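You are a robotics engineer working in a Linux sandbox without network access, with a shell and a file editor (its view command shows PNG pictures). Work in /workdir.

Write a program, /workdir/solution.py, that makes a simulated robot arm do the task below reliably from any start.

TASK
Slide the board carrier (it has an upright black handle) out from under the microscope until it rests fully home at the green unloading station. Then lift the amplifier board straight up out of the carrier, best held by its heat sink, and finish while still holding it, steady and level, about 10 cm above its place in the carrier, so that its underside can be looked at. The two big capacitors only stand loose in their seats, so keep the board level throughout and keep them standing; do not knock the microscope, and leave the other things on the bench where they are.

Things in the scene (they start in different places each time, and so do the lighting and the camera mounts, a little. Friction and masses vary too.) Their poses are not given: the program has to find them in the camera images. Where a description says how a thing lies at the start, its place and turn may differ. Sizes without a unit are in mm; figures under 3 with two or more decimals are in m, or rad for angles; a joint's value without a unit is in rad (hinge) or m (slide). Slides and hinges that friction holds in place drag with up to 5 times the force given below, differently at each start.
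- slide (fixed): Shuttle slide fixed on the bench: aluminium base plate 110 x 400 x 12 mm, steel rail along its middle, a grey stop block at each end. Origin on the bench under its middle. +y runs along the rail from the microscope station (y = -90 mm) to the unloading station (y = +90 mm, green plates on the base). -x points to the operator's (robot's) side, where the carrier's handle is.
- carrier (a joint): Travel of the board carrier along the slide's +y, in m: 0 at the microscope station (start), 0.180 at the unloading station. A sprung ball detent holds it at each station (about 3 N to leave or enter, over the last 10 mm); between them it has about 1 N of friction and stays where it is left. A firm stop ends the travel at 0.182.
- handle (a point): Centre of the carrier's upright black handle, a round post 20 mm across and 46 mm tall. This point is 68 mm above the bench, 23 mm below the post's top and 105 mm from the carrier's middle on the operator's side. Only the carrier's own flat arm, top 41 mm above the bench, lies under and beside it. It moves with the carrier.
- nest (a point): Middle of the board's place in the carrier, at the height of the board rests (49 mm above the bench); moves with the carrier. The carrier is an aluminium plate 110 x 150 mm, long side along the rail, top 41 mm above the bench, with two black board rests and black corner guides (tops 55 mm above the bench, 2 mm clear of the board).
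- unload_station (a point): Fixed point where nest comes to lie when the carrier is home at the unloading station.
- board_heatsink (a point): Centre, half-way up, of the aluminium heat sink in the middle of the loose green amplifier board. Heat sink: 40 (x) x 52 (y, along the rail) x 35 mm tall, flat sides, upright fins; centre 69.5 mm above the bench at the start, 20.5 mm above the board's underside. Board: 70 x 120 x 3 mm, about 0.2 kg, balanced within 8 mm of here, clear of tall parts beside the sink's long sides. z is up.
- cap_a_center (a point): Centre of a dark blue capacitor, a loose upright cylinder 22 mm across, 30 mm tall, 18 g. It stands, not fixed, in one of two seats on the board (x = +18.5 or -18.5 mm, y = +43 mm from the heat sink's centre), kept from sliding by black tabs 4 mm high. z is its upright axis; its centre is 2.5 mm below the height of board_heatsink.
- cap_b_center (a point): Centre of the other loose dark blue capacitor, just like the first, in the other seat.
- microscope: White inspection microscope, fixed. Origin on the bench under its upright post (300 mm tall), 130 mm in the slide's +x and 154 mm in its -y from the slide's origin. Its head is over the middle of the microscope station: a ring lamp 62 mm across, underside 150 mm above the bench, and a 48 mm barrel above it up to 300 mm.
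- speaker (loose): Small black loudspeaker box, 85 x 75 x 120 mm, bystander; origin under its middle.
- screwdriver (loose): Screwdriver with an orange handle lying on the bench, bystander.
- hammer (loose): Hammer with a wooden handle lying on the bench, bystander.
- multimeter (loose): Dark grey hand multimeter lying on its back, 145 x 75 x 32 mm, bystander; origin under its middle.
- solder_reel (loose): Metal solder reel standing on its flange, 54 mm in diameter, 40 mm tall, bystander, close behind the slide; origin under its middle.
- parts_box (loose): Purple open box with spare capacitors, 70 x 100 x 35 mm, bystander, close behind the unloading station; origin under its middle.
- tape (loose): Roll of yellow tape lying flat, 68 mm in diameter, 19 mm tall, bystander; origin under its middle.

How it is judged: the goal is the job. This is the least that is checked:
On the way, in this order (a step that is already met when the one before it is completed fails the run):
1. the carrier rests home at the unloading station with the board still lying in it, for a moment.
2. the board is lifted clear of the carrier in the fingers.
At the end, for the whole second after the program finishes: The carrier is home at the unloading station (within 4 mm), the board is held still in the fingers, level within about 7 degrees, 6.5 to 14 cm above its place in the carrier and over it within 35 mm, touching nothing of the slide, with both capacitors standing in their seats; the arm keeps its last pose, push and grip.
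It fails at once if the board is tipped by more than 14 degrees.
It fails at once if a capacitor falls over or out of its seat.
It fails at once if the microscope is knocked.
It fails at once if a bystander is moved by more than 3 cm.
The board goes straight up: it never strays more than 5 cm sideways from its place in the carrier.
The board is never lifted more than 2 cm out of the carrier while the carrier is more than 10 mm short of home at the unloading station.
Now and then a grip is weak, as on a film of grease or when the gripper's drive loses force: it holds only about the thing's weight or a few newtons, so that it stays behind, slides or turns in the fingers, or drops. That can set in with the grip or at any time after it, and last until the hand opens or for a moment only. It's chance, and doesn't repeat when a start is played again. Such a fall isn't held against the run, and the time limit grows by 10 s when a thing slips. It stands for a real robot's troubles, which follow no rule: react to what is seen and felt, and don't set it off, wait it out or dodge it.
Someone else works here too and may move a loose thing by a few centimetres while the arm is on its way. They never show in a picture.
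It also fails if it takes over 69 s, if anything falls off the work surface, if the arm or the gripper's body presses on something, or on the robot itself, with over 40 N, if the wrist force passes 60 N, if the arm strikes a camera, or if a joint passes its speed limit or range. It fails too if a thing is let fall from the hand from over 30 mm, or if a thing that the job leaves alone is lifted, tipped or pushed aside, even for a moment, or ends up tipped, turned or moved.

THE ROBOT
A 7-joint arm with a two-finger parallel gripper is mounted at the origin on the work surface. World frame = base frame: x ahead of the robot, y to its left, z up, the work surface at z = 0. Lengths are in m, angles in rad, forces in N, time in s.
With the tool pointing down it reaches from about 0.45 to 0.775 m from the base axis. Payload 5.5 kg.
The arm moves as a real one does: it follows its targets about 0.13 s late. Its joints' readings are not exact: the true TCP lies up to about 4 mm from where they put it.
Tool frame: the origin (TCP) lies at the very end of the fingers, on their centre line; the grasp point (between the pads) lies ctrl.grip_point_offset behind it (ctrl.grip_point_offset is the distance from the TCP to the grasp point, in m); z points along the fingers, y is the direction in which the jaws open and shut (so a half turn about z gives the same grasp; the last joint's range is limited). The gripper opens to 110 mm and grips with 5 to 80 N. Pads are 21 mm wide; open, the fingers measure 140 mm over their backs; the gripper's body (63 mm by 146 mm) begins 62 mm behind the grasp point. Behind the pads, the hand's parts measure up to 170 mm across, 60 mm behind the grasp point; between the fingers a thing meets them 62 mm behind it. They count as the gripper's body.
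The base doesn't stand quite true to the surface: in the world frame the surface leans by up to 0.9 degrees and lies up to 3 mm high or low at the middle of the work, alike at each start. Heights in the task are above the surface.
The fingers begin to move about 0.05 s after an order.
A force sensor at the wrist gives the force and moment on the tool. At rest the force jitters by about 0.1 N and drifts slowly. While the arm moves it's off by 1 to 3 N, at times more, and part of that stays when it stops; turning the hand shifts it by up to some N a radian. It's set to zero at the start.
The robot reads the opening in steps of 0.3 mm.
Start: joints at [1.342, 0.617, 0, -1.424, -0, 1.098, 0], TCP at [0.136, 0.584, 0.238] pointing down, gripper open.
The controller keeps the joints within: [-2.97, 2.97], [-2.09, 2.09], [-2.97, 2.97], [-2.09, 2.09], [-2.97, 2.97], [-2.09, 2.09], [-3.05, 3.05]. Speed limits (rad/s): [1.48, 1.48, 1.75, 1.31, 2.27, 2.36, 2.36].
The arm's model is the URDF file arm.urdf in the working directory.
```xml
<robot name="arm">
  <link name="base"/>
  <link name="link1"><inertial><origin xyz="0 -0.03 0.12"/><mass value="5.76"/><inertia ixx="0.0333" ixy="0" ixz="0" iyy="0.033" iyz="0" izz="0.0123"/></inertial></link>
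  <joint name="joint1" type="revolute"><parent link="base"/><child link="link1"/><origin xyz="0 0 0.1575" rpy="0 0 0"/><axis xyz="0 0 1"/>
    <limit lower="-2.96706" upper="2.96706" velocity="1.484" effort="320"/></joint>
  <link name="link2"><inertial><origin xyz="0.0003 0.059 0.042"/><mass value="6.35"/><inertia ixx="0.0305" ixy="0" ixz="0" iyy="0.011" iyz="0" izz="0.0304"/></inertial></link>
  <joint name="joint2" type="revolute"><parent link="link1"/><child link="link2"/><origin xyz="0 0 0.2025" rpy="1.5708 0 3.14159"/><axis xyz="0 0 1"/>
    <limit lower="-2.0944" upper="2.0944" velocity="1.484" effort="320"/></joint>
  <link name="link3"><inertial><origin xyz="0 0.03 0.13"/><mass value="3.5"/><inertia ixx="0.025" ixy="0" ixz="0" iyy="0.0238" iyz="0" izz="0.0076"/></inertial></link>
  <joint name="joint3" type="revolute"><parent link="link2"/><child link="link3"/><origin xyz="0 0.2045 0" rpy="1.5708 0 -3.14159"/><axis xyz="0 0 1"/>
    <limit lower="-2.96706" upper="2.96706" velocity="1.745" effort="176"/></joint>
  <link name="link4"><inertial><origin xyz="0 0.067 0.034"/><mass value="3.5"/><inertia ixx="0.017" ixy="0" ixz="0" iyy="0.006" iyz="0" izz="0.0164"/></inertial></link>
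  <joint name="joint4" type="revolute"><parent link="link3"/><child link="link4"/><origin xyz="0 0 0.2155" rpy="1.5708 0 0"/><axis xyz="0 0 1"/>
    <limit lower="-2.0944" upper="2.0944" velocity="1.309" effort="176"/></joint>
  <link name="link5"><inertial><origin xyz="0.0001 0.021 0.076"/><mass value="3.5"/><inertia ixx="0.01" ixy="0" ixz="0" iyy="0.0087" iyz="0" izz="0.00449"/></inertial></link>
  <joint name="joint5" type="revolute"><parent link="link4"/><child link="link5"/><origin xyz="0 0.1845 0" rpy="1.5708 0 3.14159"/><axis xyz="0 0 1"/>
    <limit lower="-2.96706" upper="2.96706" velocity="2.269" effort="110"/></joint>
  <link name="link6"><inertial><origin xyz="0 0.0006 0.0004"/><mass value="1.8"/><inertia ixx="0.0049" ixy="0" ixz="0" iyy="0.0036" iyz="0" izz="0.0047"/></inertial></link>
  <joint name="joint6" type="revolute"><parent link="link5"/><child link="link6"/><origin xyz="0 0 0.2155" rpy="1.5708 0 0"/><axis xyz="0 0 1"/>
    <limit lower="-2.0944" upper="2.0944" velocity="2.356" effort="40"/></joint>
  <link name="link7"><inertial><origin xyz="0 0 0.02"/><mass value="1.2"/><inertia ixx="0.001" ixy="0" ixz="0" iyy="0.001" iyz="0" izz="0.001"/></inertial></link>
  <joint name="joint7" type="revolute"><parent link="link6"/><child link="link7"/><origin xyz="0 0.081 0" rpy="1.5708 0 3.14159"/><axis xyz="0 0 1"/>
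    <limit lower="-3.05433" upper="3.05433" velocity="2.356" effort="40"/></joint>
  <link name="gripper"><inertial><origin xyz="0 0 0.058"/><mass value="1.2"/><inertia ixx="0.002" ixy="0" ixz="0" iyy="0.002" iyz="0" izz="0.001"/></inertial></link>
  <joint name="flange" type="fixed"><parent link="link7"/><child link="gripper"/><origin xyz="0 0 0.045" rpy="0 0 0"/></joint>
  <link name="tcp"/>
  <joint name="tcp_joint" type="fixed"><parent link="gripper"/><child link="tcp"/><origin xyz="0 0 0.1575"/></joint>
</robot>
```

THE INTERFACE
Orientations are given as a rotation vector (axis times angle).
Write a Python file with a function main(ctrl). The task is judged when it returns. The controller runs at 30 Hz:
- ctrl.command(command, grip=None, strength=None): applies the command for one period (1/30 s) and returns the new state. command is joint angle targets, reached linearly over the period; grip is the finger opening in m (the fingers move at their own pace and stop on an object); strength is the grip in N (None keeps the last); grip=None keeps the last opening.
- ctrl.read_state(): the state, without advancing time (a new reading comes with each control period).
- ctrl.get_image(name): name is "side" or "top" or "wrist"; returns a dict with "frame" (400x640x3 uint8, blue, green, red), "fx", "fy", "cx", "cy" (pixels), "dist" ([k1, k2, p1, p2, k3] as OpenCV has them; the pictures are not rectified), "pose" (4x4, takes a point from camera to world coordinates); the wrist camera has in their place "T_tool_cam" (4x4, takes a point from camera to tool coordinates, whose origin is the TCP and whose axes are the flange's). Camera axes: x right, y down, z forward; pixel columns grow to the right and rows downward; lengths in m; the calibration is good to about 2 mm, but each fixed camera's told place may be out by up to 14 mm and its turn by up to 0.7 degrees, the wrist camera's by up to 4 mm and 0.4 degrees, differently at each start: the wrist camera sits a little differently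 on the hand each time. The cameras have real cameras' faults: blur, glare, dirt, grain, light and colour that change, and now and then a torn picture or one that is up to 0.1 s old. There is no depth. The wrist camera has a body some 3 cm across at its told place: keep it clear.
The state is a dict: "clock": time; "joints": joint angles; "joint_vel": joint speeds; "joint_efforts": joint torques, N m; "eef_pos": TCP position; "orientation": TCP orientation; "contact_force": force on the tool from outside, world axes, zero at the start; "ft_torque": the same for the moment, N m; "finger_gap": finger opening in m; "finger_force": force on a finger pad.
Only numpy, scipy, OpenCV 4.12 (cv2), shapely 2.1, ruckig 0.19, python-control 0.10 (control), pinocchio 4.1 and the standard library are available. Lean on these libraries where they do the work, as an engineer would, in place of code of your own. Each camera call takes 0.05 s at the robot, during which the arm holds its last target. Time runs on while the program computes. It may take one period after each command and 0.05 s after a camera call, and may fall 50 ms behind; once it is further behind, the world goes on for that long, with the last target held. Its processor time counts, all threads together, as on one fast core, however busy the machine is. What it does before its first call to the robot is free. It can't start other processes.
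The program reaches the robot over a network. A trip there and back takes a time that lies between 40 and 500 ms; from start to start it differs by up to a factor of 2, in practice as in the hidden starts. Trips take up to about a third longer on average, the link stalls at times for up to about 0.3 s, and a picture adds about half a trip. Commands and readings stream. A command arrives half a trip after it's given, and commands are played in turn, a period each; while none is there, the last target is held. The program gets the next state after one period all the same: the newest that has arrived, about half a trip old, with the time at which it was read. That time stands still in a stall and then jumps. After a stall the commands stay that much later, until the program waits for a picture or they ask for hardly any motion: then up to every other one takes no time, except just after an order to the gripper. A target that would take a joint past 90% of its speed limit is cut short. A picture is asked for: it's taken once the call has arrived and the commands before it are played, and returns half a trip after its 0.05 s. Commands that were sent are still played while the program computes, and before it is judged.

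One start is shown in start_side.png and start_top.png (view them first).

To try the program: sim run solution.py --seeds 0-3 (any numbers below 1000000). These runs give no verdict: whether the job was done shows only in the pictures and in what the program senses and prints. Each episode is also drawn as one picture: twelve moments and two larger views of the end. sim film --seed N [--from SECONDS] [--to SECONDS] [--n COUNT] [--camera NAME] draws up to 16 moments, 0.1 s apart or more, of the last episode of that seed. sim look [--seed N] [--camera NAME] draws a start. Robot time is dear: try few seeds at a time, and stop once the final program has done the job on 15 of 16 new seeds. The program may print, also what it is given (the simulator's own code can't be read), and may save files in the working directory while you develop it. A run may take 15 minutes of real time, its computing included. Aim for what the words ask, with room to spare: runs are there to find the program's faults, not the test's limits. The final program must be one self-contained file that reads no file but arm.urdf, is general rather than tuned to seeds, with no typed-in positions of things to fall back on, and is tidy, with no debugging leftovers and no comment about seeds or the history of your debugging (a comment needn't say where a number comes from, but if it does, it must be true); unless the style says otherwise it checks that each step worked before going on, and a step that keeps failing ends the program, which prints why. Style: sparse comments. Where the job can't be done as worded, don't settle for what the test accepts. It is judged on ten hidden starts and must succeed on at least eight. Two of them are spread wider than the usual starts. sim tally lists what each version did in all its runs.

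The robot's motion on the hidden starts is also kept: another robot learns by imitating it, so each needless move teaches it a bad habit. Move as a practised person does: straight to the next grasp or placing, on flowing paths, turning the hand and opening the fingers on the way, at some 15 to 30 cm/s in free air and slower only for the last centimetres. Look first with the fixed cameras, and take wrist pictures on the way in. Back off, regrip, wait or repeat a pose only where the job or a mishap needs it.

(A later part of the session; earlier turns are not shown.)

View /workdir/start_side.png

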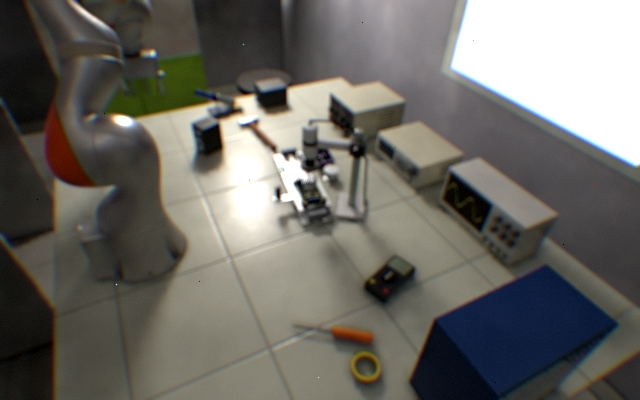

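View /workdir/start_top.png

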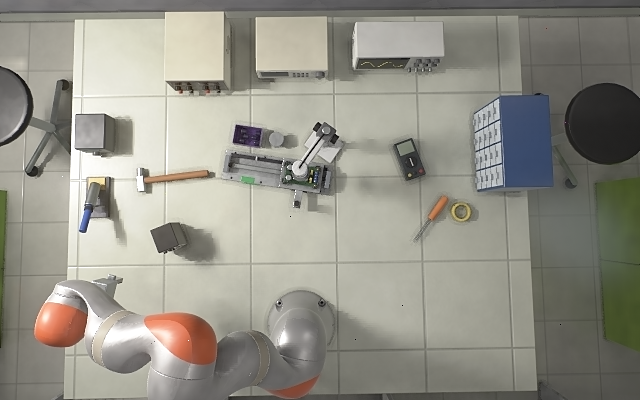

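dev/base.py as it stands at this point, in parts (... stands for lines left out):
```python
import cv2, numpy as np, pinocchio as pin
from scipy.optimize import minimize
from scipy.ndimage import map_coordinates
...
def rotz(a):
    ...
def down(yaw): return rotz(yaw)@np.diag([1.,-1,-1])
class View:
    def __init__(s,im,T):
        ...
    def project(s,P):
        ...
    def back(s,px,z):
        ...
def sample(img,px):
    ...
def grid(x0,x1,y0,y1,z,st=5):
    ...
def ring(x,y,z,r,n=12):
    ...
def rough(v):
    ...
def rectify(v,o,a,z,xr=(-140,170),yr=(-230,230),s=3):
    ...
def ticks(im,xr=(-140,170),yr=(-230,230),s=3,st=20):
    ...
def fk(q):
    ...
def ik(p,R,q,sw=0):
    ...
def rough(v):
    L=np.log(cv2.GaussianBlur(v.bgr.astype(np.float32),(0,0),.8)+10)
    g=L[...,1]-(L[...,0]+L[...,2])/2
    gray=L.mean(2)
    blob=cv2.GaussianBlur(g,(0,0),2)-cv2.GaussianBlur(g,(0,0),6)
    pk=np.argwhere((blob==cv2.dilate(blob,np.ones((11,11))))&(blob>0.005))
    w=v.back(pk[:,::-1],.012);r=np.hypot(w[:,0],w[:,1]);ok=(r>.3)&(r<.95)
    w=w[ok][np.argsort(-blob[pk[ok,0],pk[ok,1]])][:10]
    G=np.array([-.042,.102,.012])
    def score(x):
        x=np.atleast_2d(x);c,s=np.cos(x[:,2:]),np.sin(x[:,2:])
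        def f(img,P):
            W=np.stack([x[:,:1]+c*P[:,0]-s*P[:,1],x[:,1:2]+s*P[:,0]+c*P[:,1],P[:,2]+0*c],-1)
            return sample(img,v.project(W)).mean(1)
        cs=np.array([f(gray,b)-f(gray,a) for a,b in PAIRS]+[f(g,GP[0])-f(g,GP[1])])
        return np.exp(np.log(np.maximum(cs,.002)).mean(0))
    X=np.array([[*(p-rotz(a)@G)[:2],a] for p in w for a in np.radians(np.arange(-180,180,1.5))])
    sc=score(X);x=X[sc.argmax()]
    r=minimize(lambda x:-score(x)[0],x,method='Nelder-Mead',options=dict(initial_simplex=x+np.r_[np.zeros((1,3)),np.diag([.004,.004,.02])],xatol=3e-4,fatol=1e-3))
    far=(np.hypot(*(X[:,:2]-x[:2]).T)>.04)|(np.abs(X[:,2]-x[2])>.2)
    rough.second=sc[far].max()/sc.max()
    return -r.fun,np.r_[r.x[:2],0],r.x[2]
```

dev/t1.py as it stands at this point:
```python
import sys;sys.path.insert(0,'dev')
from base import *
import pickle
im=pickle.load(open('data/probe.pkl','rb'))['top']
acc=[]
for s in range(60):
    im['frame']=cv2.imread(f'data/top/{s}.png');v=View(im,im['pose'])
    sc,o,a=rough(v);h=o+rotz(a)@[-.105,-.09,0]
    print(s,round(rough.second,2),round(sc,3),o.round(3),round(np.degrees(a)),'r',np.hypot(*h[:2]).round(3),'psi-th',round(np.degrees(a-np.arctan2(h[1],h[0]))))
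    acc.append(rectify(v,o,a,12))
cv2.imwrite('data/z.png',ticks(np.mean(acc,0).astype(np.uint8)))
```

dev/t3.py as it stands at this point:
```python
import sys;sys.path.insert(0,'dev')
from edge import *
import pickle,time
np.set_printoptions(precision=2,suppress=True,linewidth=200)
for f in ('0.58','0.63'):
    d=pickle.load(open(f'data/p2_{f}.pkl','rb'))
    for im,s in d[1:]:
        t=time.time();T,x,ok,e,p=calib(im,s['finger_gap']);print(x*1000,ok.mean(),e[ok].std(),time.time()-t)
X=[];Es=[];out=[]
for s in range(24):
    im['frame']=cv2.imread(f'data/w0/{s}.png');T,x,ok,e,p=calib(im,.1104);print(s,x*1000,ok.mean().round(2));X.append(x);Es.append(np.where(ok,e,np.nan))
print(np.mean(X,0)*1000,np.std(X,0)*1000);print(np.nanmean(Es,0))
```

```bash
cd /workdir; cat > solution.py <<'E'
"""Slide the board carrier to the unloading station, then lift the board by its heat sink."""
from dataclasses import dataclass
from itertools import product

import cv2
import numpy as np
import pinocchio as pin
from ruckig import ControlInterface, InputParameter, OutputParameter, Result, Ruckig
from scipy.interpolate import BPoly, CubicSpline
from scipy.optimize import minimize

cv2.setNumThreads(1)

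DT = 1 / 30
MM = 1e-3

# Slide frame. The carrier's frame has its origin on the bench under the nest.
STATION_Y = -0.090
HOME = 0.180
HOME_TOLERANCE = 0.0025
HANDLE_X = -0.105
HANDLE_WIDTH = 0.020
SINK_CENTRE = np.array([0, 0, 0.0695])
SINK_WIDTH = 0.040

# Hand turns are relative to the slide; both keep the wrist camera away from the microscope.
HANDLE_TURN = np.radians(-20)
BOARD_TURN = np.radians(-90)
HANDLE_GRASP_Z = 0.074
SINK_GRASP = np.array([0, 0, 0.003])
HANDLE_OPENING, BOARD_OPENING, FULL_OPENING = 0.048, 0.066, 0.110
HANDLE_GRIP, BOARD_GRIP, LIGHT_GRIP = 10, 25, 8
LIFT = 0.100
ATTEMPTS = 4

SHOULDER = np.array([0, 0, 0.36])
WRIST_TO_TCP = 0.2835
MIN_WRIST_REACH = 0.417
MIN_WRIST_TO_MICROSCOPE = 0.100
MAX_LAST_JOINT = 2.95


class Failure(Exception):
    pass


# ---------------------------------------------------------------- geometry

def frame(position=(0, 0, 0), rotvec=(0, 0, 0)):
    T = np.eye(4)
    T[:3, :3] = pin.exp3(np.array(rotvec, float))
    T[:3, 3] = position
    return T


def apply(T, points):
    return np.asarray(points) @ T[:3, :3].T + T[:3, 3]


def heading(T):
    return np.arctan2(T[1, 0], T[0, 0])


def lean_of(up):
    """Horizontal rotation vector that takes the z axis to `up`."""
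    axis = np.array([-up[1], up[0]])
    sine = max(np.linalg.norm(axis), 1e-12)
    return axis / sine * np.arctan2(sine, up[2])


def box_corners(box):
    return np.array(list(product(*np.reshape(box, (3, 2))))) * MM


def hidden_by(box, eye, points):
    low, high = np.reshape(box, (3, 2)).T * MM
    rays = points - eye + 1e-12
    a, b = (low - eye) / rays, (high - eye) / rays
    enter, leave = np.minimum(a, b).max(1), np.maximum(a, b).min(1)
    return (enter < leave) & (enter > 0) & (enter < 0.985)


@dataclass
class Scene:
    slide: np.ndarray
    travel: float
    board_in_nest: np.ndarray

    @property
    def carrier(self):
        return self.slide @ frame((0, STATION_Y + self.travel, 0))

    @property
    def nest(self):
        """Pose of the heat sink's centre when the board lies squarely in the carrier."""
        return self.carrier @ frame(SINK_CENTRE)

    @property
    def board(self):
        return self.nest @ self.board_in_nest

    def handle(self, travel):
        return apply(self.slide, (HANDLE_X, STATION_Y + travel, HANDLE_GRASP_Z))


# ---------------------------------------------------------------- edge models (mm)
# A row is one edge point: position, tangent, direction to the dark or green side, kind.

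DARK, GREEN, EITHER = range(3)


def line(a, b, inward, kind, step=5):
    a, b = np.array(a, float), np.array(b, float)
    length = np.linalg.norm(b - a)
    n = max(1, round(length / step))
    points = a + np.outer((np.arange(n) + 0.5) / n, b - a)
    return np.c_[points * MM, np.tile([*(b - a) / length, *inward, kind], (n, 1))]


def arc(x, y, z, radius, n, start=0.0, sweep=2 * np.pi, bright=False):
    angle = start + (np.arange(n) + 0.5) / n * sweep
    out = np.c_[np.cos(angle), np.sin(angle), np.zeros(n)]
    along = np.cross((0, 0, 1), out)
    return np.c_[((x, y, z) + radius * out) * MM, along, out if bright else -out, np.full(n, DARK)]


def mirrored(*edges):
    edges = np.vstack(edges)
    return np.vstack([edges, edges * ([-1, 1, 1] * 3 + [1])])


def finger_edges(gap):
    g, w, tip, root = gap / MM / 2, 10.35, -1.0, -24.8
    edges = np.vstack([
        line((-w, g, tip), (w, g, tip), (0, 0, -1), DARK, 2),
        line((w, g, tip), (w, g, root), (-1, 0, 0), DARK, 2.4),
        line((w, g + 0.5, root), (w, g + 2.5, root), (-1, 0, 0), DARK, 0.5),
        line((-w, g + 0.5, tip), (-w, g + 2.5, tip), (0, 0, -1), DARK, 0.5),
        line((-w, g + 2.9, tip - 1), (-w, g + 2.9, root + 1), (0, -1, 0), DARK, 2.2),
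        line((-10.7, g + 4, -1.4), (-10.7, g + 13, -1.4), (0, 0, -1), EITHER, 1.5),
        line((-10.7, g + 14.3, -2), (-10.7, g + 14.3, -40), (0, -1, 0), EITHER, 4)])
    return np.vstack([edges, edges * ([1, -1, 1] * 3 + [1])])


def hand_boxes(gap):
    g = gap / MM / 2
    return [(-11, 11, g, g + 15, -70, 0), (-11, 11, -g - 15, -g, -70, 0),
            (-32, 32, -85, 85, -85, -72)]


def handle_outline(eye):
    away = np.arctan2(-eye[1], HANDLE_X - eye[0])
    side = np.array([-np.sin(away), np.cos(away), 0])
    foot, top = np.array([HANDLE_X / MM, 0, 52]), np.array([HANDLE_X / MM, 0, 88])
    flanks = [line(foot + 10 * s, top + 10 * s, -s, DARK, 3) for s in (side, -side)]
    return np.vstack(flanks + [arc(HANDLE_X / MM, 0, 90, 10, 12, away - np.pi / 2, np.pi)])


BASE_EDGES = np.vstack([
    line((-35, 81, 12.6), (-35, 129, 12.6), (-1, 0, 0), GREEN, 3),
    line((-52, 80, 12.6), (-36, 80, 12.6), (0, 1, 0), GREEN, 2),
    line((-52, 130, 12.6), (-36, 130, 12.6), (0, -1, 0), GREEN, 2),
    line((-56, 62, 1), (-56, 118, 1), (1, 0, 0), GREEN),
    line((33.5, -10, 12), (33.5, 175, 12), (1, 0, 0), DARK, 10),
    line((-55, -195, 12), (-55, 195, 12), (1, 0, 0), EITHER, 16),
    line((-52, 200, 12), (52, 200, 12), (0, -1, 0), EITHER, 8),
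    line((-28, 180, 41), (28, 180, 41), (0, -1, 0), DARK, 3),
    line((-28, 196, 41), (28, 196, 41), (0, -1, 0), EITHER, 4),
    mirrored(line((30, 181, 41), (30, 195, 41), (-1, 0, 0), EITHER, 3)),
    *[arc(-47, y, 13.5, 4, 12) for y in (-165, -55, 55, 165)]])
CARRIER_EDGES = np.vstack([
    line((-53, 75, 41), (53, 75, 41), (0, 1, 0), EITHER, 5),
    mirrored(line((55, -70, 41), (55, 70, 41), (1, 0, 0), EITHER, 10),
             line((22, 66, 55), (35, 66, 55), (0, -1, 0), DARK, 2),
             line((41, 46, 55), (41, 59, 55), (-1, 0, 0), DARK, 3)),
    *[line((-117, y, 41), (-58, y, 41), (0, 1, 0), EITHER, 8) for y in (-13, 13)]])
# The board's frame has its origin at the heat sink's centre.
CAP_EDGES = mirrored(arc(18.5, 43, 12.5, 10, 24, bright=True))
BOARD_EDGES = np.vstack([
    CAP_EDGES,
    line((-33, 60, -17.5), (33, 60, -17.5), (0, -1, 0), GREEN, 3),
    mirrored(line((35, -40, -17.5), (35, 58, -17.5), (-1, 0, 0), GREEN, 4)),
    *[line((x + 1.2 * s, -24, 17.5), (x + 1.2 * s, 24, 17.5), (s, 0, 0), DARK, 12)
      for x in np.linspace(-18.9, 18.9, 7) for s in (-1, 1)],
    *[line((x - 1, 26 * s, 17.5), (x + 1, 26 * s, 17.5), (0, s, 0), DARK)
      for x in np.linspace(-18.9, 18.9, 7) for s in (-1, 1)]])

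BASE_BOXES = [(-30, 30, 180, 196, 12, 40.5)]
CARRIER_BOXES = [(-55, 55, -75, 75, 33, 40.5), (-119, -55, -13, 13, 35, 40.5),
                 (-112, -98, -7, 7, 41, 89)]
BOARD_BOXES = [(-35, 35, -60, 60, -20.5, -18), (-20, 20, -26, 26, -17.5, 17),
               (9, 28, 33, 53, -17.5, 12), (-28, -9, 33, 53, -17.5, 12)]


# ---------------------------------------------------------------- vision

class Picture:
    def __init__(self, image):
        self.K = np.array([[image["fx"], 0, image["cx"]], [0, image["fy"], image["cy"]], [0, 0, 1]])
        bgr = cv2.undistort(image["frame"], self.K, np.array(image["dist"], float))
        self.bgr = bgr.astype(np.float32)
        self.mask = np.zeros(bgr.shape[:2], np.float32)
        self.mask[4:-4, 4:-4] = 1

    def project(self, points):
        return points[..., :2] / points[..., 2:] * self.K.diagonal()[:2] + self.K[:2, 2]

    def mask_hand(self, mount, gap):
        for box in hand_boxes(gap):
            pixels = self.project(apply(np.linalg.inv(mount), box_corners(box)))
            hull = cv2.convexHull(pixels.round().astype(np.int32))
            cv2.fillConvexPoly(self.mask, hull, 0)
            cv2.polylines(self.mask, [hull], True, 0, 7)

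    def gradients(self, blur):
        """Gradients of brightness and of un-greenness, scaled by the local light level."""
        b, g, r = cv2.split(cv2.GaussianBlur(self.bgr, (0, 0), blur))
        grey = (b + g + r) / 3
        level = cv2.blur(grey, (25, 25)) + 8
        gain = self.mask * (0.3 * blur) / np.sqrt(level * np.median(level[::8, ::8]))
        return cv2.merge([cv2.Sobel(channel, cv2.CV_32F, dx, 1 - dx) * gain
                          for channel in (grey, 1.5 * ((b + r) / 2 - g)) for dx in (1, 0)])


def sample(image, pixels):
    return cv2.remap(image, pixels.astype(np.float32), None, cv2.INTER_LINEAR)


class EdgeFit:
    """Aligns rigid parts, each (edges, solid boxes), with a picture.

    `poses(x)` gives the parts' poses in the camera frame. The prior on x is N(0, sigma).
    """

    def __init__(self, picture, parts, poses, sigma):
        self.picture, self.parts, self.poses = picture, parts, poses
        self.sigma = np.array(sigma, float)
        self.x = np.zeros(len(sigma))
        self.kind = np.concatenate([edges[:, 9] for edges, _ in parts])
        self.part = np.concatenate([[i] * len(edges) for i, (edges, _) in enumerate(parts)])
        self.seen = self.matched = None

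    def points(self, x, nudge=None):
        return np.vstack([apply(T, e[:, :3] if nudge is None else e[:, :3] + MM * e[:, nudge])
                          for T, (e, _) in zip(self.poses(x), self.parts)])

    def linearise(self):
        points = self.points(self.x)
        pixels = self.picture.project(points)
        along, inward = (self.picture.project(self.points(self.x, columns)) - pixels
                         for columns in (slice(3, 6), slice(6, 9)))
        normals = along[:, ::-1] * (1, -1) / np.linalg.norm(along, axis=1, keepdims=True)
        normals *= np.where((normals * inward).sum(1) > 0, -1, 1)[:, None]
        steps = np.eye(len(self.x)) * 1e-5
        motion = np.array([self.points(self.x + step) - points for step in steps]) / 1e-5
        return points, pixels, normals, motion

    def unoccluded(self, points):
        free = np.ones(len(points), bool)
        for T, (_, boxes) in zip(self.poses(self.x), self.parts):
            back = np.linalg.inv(T)
            for box in boxes:
                free &= ~hidden_by(box, back[:3, 3], apply(back, points))
        return free

    @staticmethod
    def response(gradients, pixels, normals, kind):
        g = sample(gradients, pixels)
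        grey = g[..., 0] * normals[:, 0] + g[..., 1] * normals[:, 1]
        green = g[..., 2] * normals[:, 0] + g[..., 3] * normals[:, 1]
        return np.where(kind == GREEN, green, np.where(kind == EITHER, np.abs(grey), grey))

    def search(self, blur, ranges):
        """Grid search; `ranges` maps a parameter's index to (lowest, highest, step)."""
        points, _, normals, motion = self.linearise()
        use = np.flatnonzero(self.unoccluded(points))
        use = use[::1 + len(use) // 250]
        axes = [np.arange(low, high + step / 2, step) for low, high, step in ranges.values()]
        shifts = np.array(list(product(*axes)), np.float32)
        motion = motion[list(ranges)][:, use].astype(np.float32)
        moved = points[use].astype(np.float32) + np.tensordot(shifts, motion, 1)
        response = self.response(self.picture.gradients(blur), self.picture.project(moved),
                                 normals[use].astype(np.float32), self.kind[use])
        score = np.tanh(response / 0.2) @ np.where(self.kind[use] == EITHER, 0.4, 1.0)
        self.x[list(ranges)] += shifts[score.argmax()]

    def refine(self):
        gradients = self.picture.gradients(1.0)
        column = np.arange(len(self.kind))
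        free = self.unoccluded(self.points(self.x))
        for reach in (5, 4, 3, 2, 1.5, 1.5):
            points, pixels, normals, motion = self.linearise()
            offsets = np.arange(-reach - 1, reach + 1.1, 0.5)
            r = self.response(gradients, pixels + offsets[:, None, None] * normals, normals, self.kind)
            peaks = (r[1:-1] >= r[:-2]) & (r[1:-1] > r[2:])
            merit = peaks * r[1:-1] * np.exp(-0.5 * (offsets[1:-1, None] / reach) ** 2)
            k = merit.argmax(0) + 1
            a, b, c = r[k - 1, column], r[k, column], r[k + 1, column]
            distance = offsets[k] + 0.25 * np.clip((a - c) / np.minimum(a - 2 * b + c, -1e-9), -1, 1)
            self.seen = free & (sample(self.picture.mask, pixels[None])[0] > 0.99)
            strength = np.clip((merit.max(0) - 0.02) / 0.1, 0, 1) * self.seen
            flow = (self.picture.project(points + 1e-5 * motion) - pixels) / 1e-5
            A = (flow * normals).sum(2).T * self.sigma
            self.error = distance
            for _ in range(4):
                w = 0.5 * strength / (1 + (self.error / (0.4 * reach)) ** 2) ** 2
                step = np.linalg.solve(A.T @ (A * w[:, None]) + np.eye(len(self.x)),
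                                       A.T @ (w * distance) - self.x / self.sigma)
                self.error = distance - A @ step
            self.x += step * self.sigma
        self.matched = (strength > 0.2) & (np.abs(self.error) < 1.2)

    def support(self, rows=slice(None)):
        """Share of the visible edge points that were found in the picture."""
        return self.matched[rows].sum() / max(self.seen[rows].sum(), 15)


def calibrate_mount(image, gap):
    """The wrist camera's true pose on the hand, from where it sees the fingers."""
    told = np.array(image["T_tool_cam"])

    def mount(x):
        return told @ frame(x[:3], x[3:])

    fit = EdgeFit(Picture(image), [(finger_edges(gap), [])], lambda x: [np.linalg.inv(mount(x))],
                  [0.0025] * 3 + [0.004] * 3)
    fit.search(1.8, {0: (-0.006, 0.006, 0.001), 1: (-0.006, 0.006, 0.001), 2: (-0.004, 0.004, 0.002)})
    fit.refine()
    return mount(fit.x) if fit.support() > 0.55 else None


def patch(x0, x1, y0, y1, z):
    xs, ys = (np.linspace(a, b, int((b - a) / 8) + 2) for a, b in ((x0, x1), (y0, y1)))
    return np.array(list(product(xs, ys, [z]))) * MM


# Seen from above at the start: (channel, lower patch, higher patch, clear contrast).
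GREY, GREENNESS = range(2)
OVERHEAD_CUES = [
    (GREY, arc(-105, -90, 91, 4, 6)[:, :3], arc(-105, -90, 91, 19, 12)[:, :3], 0.5),
    (GREY, patch(-32, -28, -130, -50, 52), patch(-50, -46, -130, -50, 41), 0.5),
    (GREY, patch(37, 41, 0, 70, 16), np.r_[patch(20, 22, 0, 70, 12), patch(55, 57, 0, 70, 12)], 0.5),
    (GREY, patch(-30, 30, -33, -31, 52), patch(-30, 30, -8, -4, 12), 0.5),
    (GREY, patch(-28, -24, -72, -64, 52), arc(-18.5, -47, 82, 4, 6)[:, :3], 0.6),
    (GREY, np.array([[-47, 55, 13], [-47, 165, 13]]) * MM,
     np.vstack([arc(-47, y, 12, 9, 6)[:, :3] for y in (55, 165)]), 0.3),
    (GREENNESS, np.r_[patch(-26, -22, 80, 130, 12), patch(-48, -38, 68, 70, 12),
                      patch(-48, -38, 140, 142, 12)], patch(-48, -39, 86, 124, 12), 0.2),
    (GREENNESS, patch(-52, -48, -130, -50, 41), patch(-32, -28, -130, -50, 52), 0.15)]


def find_slide(image):
    """Rough slide pose from the overhead picture, and how well it matches (up to 1)."""
    picture, camera = Picture(image), np.array(image["pose"])
    world_to_camera = np.linalg.inv(camera)
    b, g, r = cv2.split(np.log(cv2.GaussianBlur(picture.bgr, (0, 0), 0.7) + 10))
    channels = [(b + g + r) / 3, g - (b + r) / 2]

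    def score(poses):
        x, y, yaw = np.atleast_2d(poses).T[..., None]
        c, s = np.cos(yaw), np.sin(yaw)

        def mean(channel, p):
            world = np.stack([x + c * p[:, 0] - s * p[:, 1], y + s * p[:, 0] + c * p[:, 1],
                              p[:, 2] + 0 * x], -1)
            return sample(channels[channel], picture.project(apply(world_to_camera, world))).mean(1)

        return np.mean([np.tanh((mean(channel, high) - mean(channel, low)) / contrast)
                        for channel, low, high, contrast in OVERHEAD_CUES], 0)

    def candidates(channel, size, landmark):
        blobs = cv2.GaussianBlur(channel, (0, 0), size) - cv2.GaussianBlur(channel, (0, 0), 2.5 * size)
        v, u = np.nonzero(blobs == cv2.dilate(blobs, np.ones((11, 11))))
        rays = np.c_[u, v, np.ones(len(u))] @ np.linalg.inv(picture.K).T @ camera[:3, :3].T
        places = camera[:3, 3] + rays * (landmark[2] - camera[2, 3]) / rays[:, 2:]
        order = np.argsort(-blobs[v, u])
        places = places[order][np.abs(np.linalg.norm(places[order, :2], axis=1) - 0.55) < 0.25]
        # The handle faces the robot.
        return [(*(place - apply(frame(rotvec=(0, 0, yaw)), landmark))[:2], yaw)
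                for yaw in np.radians(np.arange(-70, 70, 2)) for place in places[:10]]

    poses = np.array(candidates(channels[GREENNESS], 2.0, (-0.044, 0.105, 0.012))
                     + candidates(-channels[GREY], 1.8, (HANDLE_X, STATION_Y, 0.085)))
    start = poses[score(poses).argmax()]
    simplex = start + np.r_[np.zeros((1, 3)), np.diag([0.004, 0.004, 0.02])]
    best = minimize(lambda pose: -score(pose)[0], start, method="Nelder-Mead",
                    options=dict(initial_simplex=simplex, xatol=0.001, fatol=0.01))
    return frame((*best.x[:2], 0), (0, 0, best.x[2])), -best.fun


def fit_scene(picture, camera, guess, slide_doubt, travel_doubt, board_disturbed):
    """Slide pose, carrier travel and board pose from a wrist picture; None if they don't match."""
    world_to_camera = np.linalg.inv(camera)

    def scene(x):
        return Scene(guess.slide @ frame(x[:3], x[3:6]), guess.travel + x[6], frame(x[7:10], x[10:]))

    def poses(x):
        s = scene(x)
        return world_to_camera @ s.slide, world_to_camera @ s.carrier, world_to_camera @ s.board

    eye = apply(np.linalg.inv(guess.carrier), camera[:3, 3])
    parts = [(BASE_EDGES, BASE_BOXES), (np.vstack([CARRIER_EDGES, handle_outline(eye)]), CARRIER_BOXES),
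             (BOARD_EDGES, BOARD_BOXES)]
    board_sigma = ([0.005, 0.005, 0.003, 0.04, 0.04, 0.05] if board_disturbed
                   else [0.001, 0.001, 0.0002, 0.001, 0.001, 0.015])
    fit = EdgeFit(picture, parts, poses,
                  [slide_doubt, slide_doubt, 0.003, 0.006, 0.006, 0.015, travel_doubt] + board_sigma)
    across = (-slide_doubt, slide_doubt, 0.002)
    if slide_doubt > 0.01:
        fit.search(2.5, {0: across[:2] + (0.003,), 1: across[:2] + (0.003,), 5: (-0.02, 0.02, 0.02)})
    else:
        fit.search(2.0, {0: across, 1: across, 6: (max(-travel_doubt, -guess.travel),
                                                   min(travel_doubt, HOME + 0.002 - guess.travel), 0.002)})
    if board_disturbed:
        fit.search(2.0, {7: (-0.012, 0.012, 0.0015), 8: (-0.016, 0.016, 0.002), 12: (-0.15, 0.15, 0.05)})
    fit.refine()
    return scene(fit.x), fit


def fit_held_board(picture, mount, expected):
    """The board's shift from its expected pose in the hand."""
    in_camera = np.linalg.inv(mount) @ expected
    fit = EdgeFit(picture, [(BOARD_EDGES, BOARD_BOXES)], lambda x: [in_camera @ frame(x[:3], x[3:])],
                  [0.001, 0.004, 0.015, 0.1, 0.005, 0.01])
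    fit.search(2.0, {1: (-0.006, 0.006, 0.002), 2: (-0.026, 0.002, 0.002), 3: (-0.24, 0.24, 0.03)})
    fit.refine()
    return frame(fit.x[:3], fit.x[3:]), fit


# ---------------------------------------------------------------- arm
# A hand pose is (x, y, z of the grasp point, yaw, lean about x, lean about y, third joint).

class Arm:
    def __init__(self, ctrl):
        self.ctrl = ctrl
        self.model = pin.buildModelFromUrdf("arm.urdf")
        self.data = self.model.createData()
        self.tcp = self.model.getFrameId("tcp")
        self.grip_offset = ctrl.grip_point_offset
        self.state = ctrl.read_state()
        self.q = np.array(self.state["joints"])
        self.pose = self.pose_of(self.forward(self.q), self.q[2])

    @property
    def gap(self):
        return self.state["finger_gap"]

    @property
    def force(self):
        return np.array(self.state["contact_force"])

    def forward(self, q):
        pin.framesForwardKinematics(self.model, self.data, q)
        return self.data.oMf[self.tcp].homogeneous

    def tool(self, pose):
        return (frame(pose[:3], (*pose[4:6], 0)) @ frame(rotvec=(0, 0, pose[3]))
                @ frame((0, 0, -self.grip_offset), (np.pi, 0, 0)))

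    def pose_of(self, T, swivel):
        lean = lean_of(-T[:3, 2])
        yaw = heading(frame(rotvec=(*-lean, 0)) @ T)
        # The last joint's range covers yaws from about -pi to 0 and a little beyond both.
        yaw = (yaw + 1.5 * np.pi) % (2 * np.pi) - 1.5 * np.pi
        return np.r_[apply(T, (0, 0, -self.grip_offset)), yaw, lean, swivel]

    def inverse(self, pose, q):
        goal, q, free = self.tool(pose), q.copy(), [0, 1, 3, 4, 5, 6]
        q[2] = pose[6]
        for _ in range(40):
            T = self.forward(q)
            error = np.r_[goal[:3, 3] - T[:3, 3], pin.log3(goal[:3, :3] @ T[:3, :3].T)]
            if np.abs(error).max() < 1e-6:
                return q
            J = pin.computeFrameJacobian(self.model, self.data, q, self.tcp, pin.LOCAL_WORLD_ALIGNED)
            step = np.linalg.solve(J[:, free], error)
            q[free] += step * min(1, 0.3 / np.abs(step).max())
        raise Failure(f"the place {pose[:3].round(3)} is out of reach")

    def send(self, pose=None, grip=None, strength=None):
        if pose is not None:
            self.pose, self.q = pose, self.inverse(pose, self.q)
        self.state = self.ctrl.command(self.q, grip, strength)

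    def wait_for(self, condition, seconds=1.5, **gripper):
        for _ in range(round(seconds / DT)):
            self.send(**gripper)
            if condition():
                return True
        return False

    def settle(self):
        goal = self.tool(self.pose)[:3, 3]
        self.wait_for(lambda: np.linalg.norm(self.state["eef_pos"] - goal) < 0.0004, 1.0)

    def plan(self, controls, speed, first, last):
        """Bezier curve from the present pose, as a function of the time it takes at full pace."""
        poses = BPoly(np.array([self.pose, *controls])[:, None], [0, 1])(np.linspace(0, 1, 61))
        joints = [self.q]
        for pose in poses[1:]:
            joints.append(self.inverse(pose, joints[-1]))
        if (np.abs(joints) > self.model.upperPositionLimit - 0.006).any():
            raise Failure(f"the way to {poses[-1, :3].round(3)} passes a joint's limit")
        steps = np.linalg.norm(np.diff(poses[:, :3], axis=0), axis=1)
        done = np.cumsum(steps) - steps / 2
        pace = np.minimum(speed, np.minimum(first + 5 * done, last + 5 * (steps.sum() - done)))
        turning = (np.abs(np.diff(joints, axis=0)) / (0.65 * self.model.velocityLimit)).max(1)
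        times = np.r_[0, np.cumsum(((steps / pace) ** 4 + turning ** 4) ** 0.25 + 1e-5)]
        return CubicSpline(times, poses), times[-1]

    def move(self, *controls, speed=0.28, first=1.0, last=1.0, grip=None, alarm=None, adjust=None):
        """Follows the curve; brakes on it and returns False once `alarm` holds."""
        curve, length = self.plan(controls, speed, first, last)
        timer, given, out = Ruckig(1, DT), InputParameter(1), OutputParameter(1)
        given.target_position = [length]
        given.max_velocity, given.max_acceleration, given.max_jerk = [1.0], [3.5], [25.0]
        calm, result = True, Result.Working
        while result == Result.Working:
            result = timer.update(given, out)
            out.pass_to_input(given)
            pose = curve(min(out.new_position[0], length))
            self.send(adjust(pose) if adjust else pose, grip)
            if calm and alarm and alarm():
                calm = False
                given.control_interface = ControlInterface.Velocity
                given.max_acceleration, given.max_jerk = [7.0], [100.0]
        return calm

    def bump(self, limit):
        rest = self.force
        return lambda: np.linalg.norm(self.force - rest) > limit

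    def close_on(self, width, strength):
        """Closes, gently over the last millimetres; True if a thing of that width is held."""
        for opening in np.r_[np.linspace(self.gap, width + 0.006, 4)[1:], width + np.arange(4, -5, -2) * MM]:
            self.send(grip=opening, strength=strength)
        gripped = self.wait_for(lambda: self.state["finger_force"] > 0.6 * strength, 1.0, grip=0.0)
        return gripped and -0.003 < self.gap - width < 0.009

    def release(self, opening):
        opening = min(max(opening, self.gap + 0.01), FULL_OPENING)
        self.wait_for(lambda: self.gap > opening - 0.007, grip=opening, strength=BOARD_GRIP)


# ---------------------------------------------------------------- the job

class Job:
    def __init__(self, ctrl):
        self.ctrl = ctrl
        self.arm = Arm(ctrl)
        self.scene = self.mount = None
        self.board_disturbed = False

    def run(self):
        self.first_look()
        self.reach_over()
        self.survey(slide_doubt=0.042, travel_doubt=0.002)
        self.bring_carrier_home()
        for _ in range(ATTEMPTS):
            if self.lift_board():
                return
            self.board_disturbed = True
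            self.look_at_board()
            self.bring_carrier_home()
        raise Failure("the board could not be held")

    def first_look(self):
        for _ in range(ATTEMPTS):
            slide, match = find_slide(self.ctrl.get_image("top"))
            if match > 0.4:
                break
        else:
            raise Failure("the slide is not to be seen from above")
        self.scene = Scene(slide, 0.0, np.eye(4))
        self.mount = calibrate_mount(self.ctrl.get_image("wrist"), self.arm.gap)

    def wrist_picture(self):
        self.arm.settle()
        for _ in range(ATTEMPTS):
            image = self.ctrl.get_image("wrist")
            if self.mount is None:
                self.mount = calibrate_mount(image, self.arm.gap)
            if self.mount is not None:
                picture = Picture(image)
                picture.mask_hand(self.mount, self.arm.gap)
                return picture
        raise Failure("the wrist camera does not show the fingers")

    def survey(self, slide_doubt=0.006, travel_doubt=0.008):
        for _ in range(ATTEMPTS):
            picture = self.wrist_picture()
            scene, fit = fit_scene(picture, self.arm.tool(self.arm.pose) @ self.mount, self.scene,
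                                   slide_doubt, travel_doubt, self.board_disturbed)
            if min(fit.support(fit.part == 0), fit.support(fit.part > 0)) > 0.4:
                self.scene = scene
                return
            travel_doubt = HOME
        raise Failure("the slide and the carrier do not show clearly in the wrist picture")

    def handle_pose(self):
        """Grasp of the handle, with the least lean and elbow swing that serve the whole stroke."""
        scene = self.scene
        stroke = np.array([scene.handle(t) for t in np.linspace(scene.travel, HOME, 10)])
        leans = np.array(list(product(np.arange(-30, 31) * 0.01, repeat=2)))
        ups = np.c_[leans[:, 1], -leans[:, 0], np.sqrt(1 - (leans ** 2).sum(1))]
        wrists = stroke + ups[:, None] * (WRIST_TO_TCP - self.arm.grip_offset)
        microscope = apply(scene.slide, (0, STATION_Y, wrists[..., 2].mean()))
        fine = ((np.linalg.norm(wrists - SHOULDER, axis=2) > MIN_WRIST_REACH)
                & (np.linalg.norm((wrists - microscope)[..., :2], axis=2) > MIN_WRIST_TO_MICROSCOPE)).all(1)
        if not fine.any():
            raise Failure("the handle is too close to the robot")
        up = ups[fine][ups[fine, 2].argmax()]
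        pose = np.r_[stroke[0], heading(scene.slide) + HANDLE_TURN, lean_of(up), 0]
        q = np.array([0, 0.7, 0, -1.8, 0, 0.6, -2.5])
        for pose[6] in np.arange(0, 1.2, 0.02):
            q = self.arm.inverse(pose, q)
            if q[6] > -MAX_LAST_JOINT:
                break
        return pose

    def shifted(self, pose, offset):
        return np.r_[pose[:3] + self.scene.slide[:3, :3] @ offset, pose[3:]]

    def handle_view(self):
        return self.shifted(self.handle_pose(), (0, 0.045, 0.100))

    def reach_over(self):
        """Swings round the robot's base, high over the bench, to where the handle is seen."""
        start, end = self.arm.pose, self.handle_view()
        a, b = (np.arctan2(p[1], p[0]) for p in (start, end))
        radius = (np.hypot(*start[:2]) + np.hypot(*end[:2])) / 2 / np.cos((a - b) / 2)
        bend = 0.35 * start + 0.65 * end
        bend[:3] = radius * np.cos((a + b) / 2), radius * np.sin((a + b) / 2), start[2]
        if not self.arm.move(bend, end, speed=0.30, grip=FULL_OPENING, alarm=self.arm.bump(15)):
            raise Failure("the hand met something on its way to the slide")

    def rise_to(self, goal, opening):
        start = self.arm.pose
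        above = np.r_[start[:2], max(start[2], goal[2] + 0.02), start[3:]]
        between = (above + goal) / 2
        self.arm.move(above, between, goal, grip=opening)

    def descend_to(self, goal, opening):
        above = np.r_[goal[:2], self.arm.pose[2], goal[3:]]
        middle = np.r_[goal[:2], (above[2] + goal[2]) / 2, goal[3:]]
        return self.arm.move((self.arm.pose + 3 * above) / 4, middle, goal, speed=0.2, last=0.04,
                             grip=opening, alarm=self.arm.bump(8))

    def look_at_board(self):
        view = np.r_[apply(self.scene.nest, (0, 0, 0.062)), heading(self.scene.slide) + BOARD_TURN,
                     0, 0, self.arm.pose[6]]
        self.rise_to(view, BOARD_OPENING)
        self.survey()

    def look_at_handle(self):
        self.rise_to(self.handle_view(), FULL_OPENING)
        self.survey(travel_doubt=0.06)

    def carrier_is_home(self):
        return self.scene.travel > HOME - HOME_TOLERANCE

    def bring_carrier_home(self):
        at_handle = not self.board_disturbed
        for _ in range(ATTEMPTS + 1):
            if self.carrier_is_home():
                if at_handle:
                    self.look_at_board()
                    at_handle = False
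                    continue
                return
            if not at_handle:
                print(f"The carrier is {(HOME - self.scene.travel) / MM:.0f} mm short of home.")
                self.look_at_handle()
            at_handle = not self.slide_carrier()
            if at_handle:
                self.look_at_handle()
            else:
                self.look_at_board()
        raise Failure("the carrier does not get home")

    def slide_carrier(self):
        arm, scene, grasp = self.arm, self.scene, self.handle_pose()
        if not self.descend_to(grasp, HANDLE_OPENING):
            print("The hand met something above the handle.")
            return False
        rest = arm.force
        if not arm.close_on(HANDLE_WIDTH, HANDLE_GRIP):
            print("The handle is not firmly in the fingers.")
            arm.release(HANDLE_OPENING)
            return False

        held_gap, give = arm.gap, np.zeros(3)
        rail = scene.slide[:3, 1]
        across = np.eye(3) - np.outer(rail, rail)
        origin = arm.tool(grasp)[:3, 3]

        def follow_rail(pose):
            # Position and force are read at the same moment, so the link's delay does no harm.
            wanted = across @ (arm.state["eef_pos"] - origin + (arm.force - rest) / 50e3)
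            give[:] = np.clip(give + 0.4 * (wanted - give), -0.008, 0.008)
            return np.r_[pose[:3] + give, pose[3:]]

        def trouble():
            return abs(arm.gap - held_gap) > 0.005 or np.linalg.norm(arm.force - rest) > 32

        end = np.r_[scene.handle(HOME + 0.0005), grasp[3:]]
        done = arm.move(end, speed=0.17, first=0.04, last=0.02, alarm=trouble, adjust=follow_rail)
        arm.wait_for(lambda: (arm.pose[:3] - arm.tool(arm.pose)[:3, 3] + arm.state["eef_pos"] - end[:3]) @ rail > -0.0007, 0.5)
        done = done and not trouble()
        lag = max(arm.gap - held_gap, 0) / 2
        scene.travel = np.clip(scene.travel + (arm.pose[:3] - grasp[:3]) @ rail - lag, 0, HOME)
        if not done:
            print("The handle slipped or the carrier stuck.")
        arm.release(HANDLE_OPENING)
        return done

    def lift_board(self):
        arm, board = self.arm, self.scene.board
        hand_on_board = frame(SINK_GRASP, (0, 0, BOARD_TURN)) @ arm.tool(np.zeros(7))
        grasp = arm.pose_of(board @ hand_on_board, arm.pose[6])
        if not self.descend_to(grasp, BOARD_OPENING):
            print("The hand met something above the board.")
            return False
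        if not arm.close_on(SINK_WIDTH, BOARD_GRIP):
            print("The heat sink is not firmly in the fingers.")
            arm.release(BOARD_OPENING)
            return False

        snag = arm.bump(15)

        def empty():
            return arm.gap < SINK_WIDTH - 0.004

        def trouble():
            return empty() or arm.state["finger_force"] < 0.4 * BOARD_GRIP or snag()

        top = np.r_[grasp[:2], grasp[2] + LIFT, grasp[3], 0, 0, grasp[6]]
        lifted = arm.move(top, speed=0.15, first=0.03, last=0.05, alarm=trouble)
        in_hand, previous = np.linalg.inv(hand_on_board), None
        slip = np.eye(4)
        for _ in range(ATTEMPTS):
            if empty():
                break
            seen, fit = fit_held_board(self.wrist_picture(), self.mount, in_hand)
            arm.send()
            if fit.support() < 0.4:
                continue
            slip = seen
            tilt = np.linalg.norm(lean_of(slip[:3, 2]))
            if not lifted or trouble() or slip[2, 3] < -0.005 or tilt > np.radians(4):
                break
            if previous is not None and np.abs(pin.log6(np.linalg.inv(previous) @ slip).vector
                                               / ([0.001] * 3 + [0.02] * 3)).max() < 1:
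                caps = min(fit.support(rows) for rows in np.split(np.arange(len(CAP_EDGES)), 2))
                print("The board is held level above the carrier;",
                      "both capacitors stand." if caps > 0.4 else "a capacitor is not seen in its seat.")
                return True
            previous = slip
        print("The board slipped in the fingers.")
        if not empty():
            self.set_down(board @ np.linalg.inv(in_hand @ slip))
        arm.release(BOARD_OPENING)
        return False

    def set_down(self, tool):
        arm = self.arm
        goal = arm.pose_of(tool, arm.pose[6])
        near = self.shifted(goal, (0, 0, 0.001))
        touch = arm.bump(6)

        def ease_grip(pose):
            if pose[2] < goal[2] + 0.008:
                arm.strength = LIGHT_GRIP
            return pose

        above = np.r_[goal[:2], max((arm.pose[2] + near[2]) / 2, near[2]), goal[3:]]
        arm.move(above, near, speed=0.15, last=0.015, adjust=ease_grip,
                 alarm=lambda: touch() or arm.gap < SINK_WIDTH - 0.004)


def main(ctrl):
    try:
        Job(ctrl).run()
    except Failure as reason:
        print(f"Stopped: {reason}.")
E
python3 - <<'E'
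s=open('solution.py').read()
s=s.replace('''    def send(self, pose=None, grip=None, strength=None):
        if pose is not None:
            self.pose, self.q = pose, self.inverse(pose, self.q)
        self.state = self.ctrl.command(self.q, grip, strength)
''','''    def send(self, pose=None, grip=None):
        if pose is not None:
            self.pose, self.q = pose, self.inverse(pose, self.q)
        self.state = self.ctrl.command(self.q, grip, self.strength)
''').replace("seconds=1.5, **gripper","seconds=1.5, grip=None").replace("self.send(**gripper)","self.send(grip=grip)")
s=s.replace("        self.state = ctrl.read_state()\n","        self.strength = BOARD_GRIP\n        self.state = ctrl.read_state()\n")
s=s.replace('''        for opening in np.r_[np.linspace''','''        self.strength = strength
        for opening in np.r_[np.linspace''').replace("self.send(grip=opening, strength=strength)","self.send(grip=opening)").replace(", grip=opening, strength=BOARD_GRIP)",", grip=opening)")
open('solution.py','w').write(s)
E
cat > dev/t7.py <<'E'
import sys;sys.path.insert(0,'.')
from solution import *
import pickle,time
np.set_printoptions(precision=3,suppress=True,linewidth=200)
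P=pickle.load(open('data/probe.pkl','rb'));im=P['top'];out=[]
for s in range(60):
    im['frame']=cv2.imread(f'data/top/{s}.png');t=time.process_time();S,m=find_slide(im);t=time.process_time()-t
    print(s,S[:2,3],round(np.degrees(heading(S)),1),round(m,2),round(t,2),end=' | ' if s%3<2 else '\n')
    pic=Picture(im);W=np.linalg.inv(im['pose'])@S;f=im['frame'].copy()
    c=pic.project(apply(W,[0,0,0])).astype(int);f=cv2.resize(f[c[1]-45:c[1]+45,c[0]-65:c[0]+65],None,fx=1.5,fy=1.5)
    for p in (pic.project(apply(W,[[-.105,-.09,.091],[-.055,.2,.012],[.055,.2,.012],[-.055,-.2,.012],[-.044,.105,.012]]))-c+[65.5,45.5])*1.5:cv2.circle(f,tuple(p.astype(int)),1,(0,0,255),-1)
    out.append(f)
cv2.imwrite('data/z.png',np.vstack([np.hstack(out[i:i+10]) for i in range(0,60,10)]))
im=P['wrist']
for s in range(24):
    im['frame']=cv2.imread(f'data/w0/{s}.png');t=time.process_time();M=calibrate_mount(im,.1104);print(s,(M-im['T_tool_cam'])[:3,3]*1000,round(time.process_time()-t,2),end=' | ' if s%3<2 else '\n')
E
python3 dev/t7.py
```

View /workdir/data/z.png

```text
0 [ 0.557 -0.014] -17.0 0.63 0.34 | 1 [0.6  0.03] 15.8 0.72 0.23 | 2 [ 0.526 -0.136] -15.9 0.86 0.2
3 [0.553 0.004] 0.2 0.82 0.19 | 4 [0.645 0.054] -16.1 0.79 0.17 | 5 [0.608 0.165] -8.1 0.78 0.18
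6 [0.546 0.035] -6.0 0.89 0.18 | 7 [ 0.609 -0.012] -11.8 0.86 0.2 | 8 [0.594 0.046] 7.4 0.88 0.17
9 [0.567 0.006] 10.4 0.85 0.17 | 10 [ 0.57  -0.121] -14.6 0.87 0.22 | 11 [ 0.536 -0.12 ] -16.3 0.71 0.25
12 [0.584 0.132] -12.3 0.85 0.2 | 13 [0.611 0.003] -8.8 0.8 0.2 | 14 [ 0.586 -0.131] 9.9 0.81 0.17
15 [0.618 0.124] -17.7 0.83 0.18 | 16 [0.559 0.004] -5.3 0.84 0.19 | 17 [ 0.562 -0.131] -6.4 0.88 0.22
18 [ 0.588 -0.043] -16.6 0.83 0.2 | 19 [0.601 0.088] -16.1 0.85 0.18 | 20 [ 0.56  -0.113] -0.6 0.86 0.21
21 [0.577 0.133] -14.1 0.83 0.16 | 22 [0.603 0.004] 4.9 0.89 0.22 | 23 [ 0.631 -0.025] -15.6 0.86 0.21
24 [ 0.549 -0.087] -2.1 0.9 0.2 | 25 [ 0.557 -0.18 ] -4.1 0.83 0.21 | 26 [0.634 0.03 ] 5.2 0.83 0.25
27 [ 0.555 -0.165] -8.3 0.85 0.2 | 28 [0.633 0.168] -17.9 0.74 0.19 | 29 [ 0.579 -0.034] -7.9 0.89 0.2
30 [0.521 0.088] 3.8 0.85 0.2 | 31 [ 0.568 -0.054] -3.1 0.85 0.2 | 32 [0.609 0.119] -5.8 0.78 0.2
33 [ 0.578 -0.095] -11.0 0.87 0.21 | 34 [0.544 0.137] 2.8 0.89 0.22 | 35 [ 0.513 -0.015] 15.1 0.87 0.25
36 [0.584 0.042] -5.0 0.8 0.26 | 37 [0.524 0.058] 7.5 0.83 0.23 | 38 [ 0.526 -0.138] 2.6 0.82 0.25
39 [ 0.517 -0.079] -7.0 0.52 0.24 | 40 [ 0.561 -0.004] -15.6 0.85 0.28 | 41 [0.63  0.028] 10.3 0.81 0.3
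42 [0.599 0.036] 4.2 0.79 0.27 | 43 [ 0.574 -0.201] 9.8 0.89 0.27 | 44 [ 0.564 -0.099] 16.7 0.83 0.22
45 [0.595 0.074] 9.6 0.9 0.27 | 46 [ 0.65  -0.099] 3.7 0.85 0.29 | 47 [0.562 0.1  ] -13.4 0.81 0.19
48 [ 0.543 -0.033] 4.3 0.83 0.13 | 49 [ 0.536 -0.053] 4.4 0.88 0.13 | 50 [0.61  0.141] 15.3 0.86 0.14
51 [ 0.535 -0.153] -11.5 0.87 0.14 | 52 [0.577 0.022] -17.6 0.88 0.13 | 53 [0.548 0.087] 10.9 0.83 0.14
54 [ 0.529 -0.089] 2.1 0.87 0.22 | 55 [ 0.602 -0.013] -10.9 0.84 0.22 | 56 [ 0.629 -0.091] 8.0 0.86 0.23
57 [0.58  0.002] -5.7 0.87 0.2 | 58 [0.521 0.155] -12.1 0.77 0.22 | 59 [0.603 0.148] 6.9 0.78 0.23
0 [-1.851  1.449  0.745] 0.26 | 1 [-1.56  -2.234  0.283] 0.27 | 2 [-2.831  0.751 -0.689] 0.26
3 [0.354 0.344 1.282] 0.3 | 4 [ 0.659  0.378 -3.338] 0.27 | 5 [ 2.458  1.144 -2.03 ] 0.27
6 [0.043 1.42  2.424] 0.26 | 7 [ 0.111 -0.737  0.693] 0.27 | 8 [-0.812 -1.012  0.56 ] 0.27
9 [0.029 1.716 0.668] 0.26 | 10 [-2.298 -2.042 -2.214] 0.26 | 11 [-2.978  1.342 -1.142] 0.27
12 [ 1.418 -0.054  1.961] 0.25 | 13 [0.101 2.1   1.436] 0.25 | 14 [-1.585  1.108  0.366] 0.24
15 [ 0.677 -3.222  2.039] 0.27 | 16 [-1.764 -0.399  1.896] 0.26 | 17 [ 2.389 -0.425  2.024] 0.28
18 [-2.094  0.742  2.275] 0.26 | 19 [-1.045 -1.696 -0.348] 0.26 | 20 [0.333 0.392 1.141] 0.26
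21 [1.467 0.394 0.98 ] 0.27 | 22 [-1.461  0.899 -1.568] 0.26 | 23 [-0.638  0.579  2.851] 0.27
```

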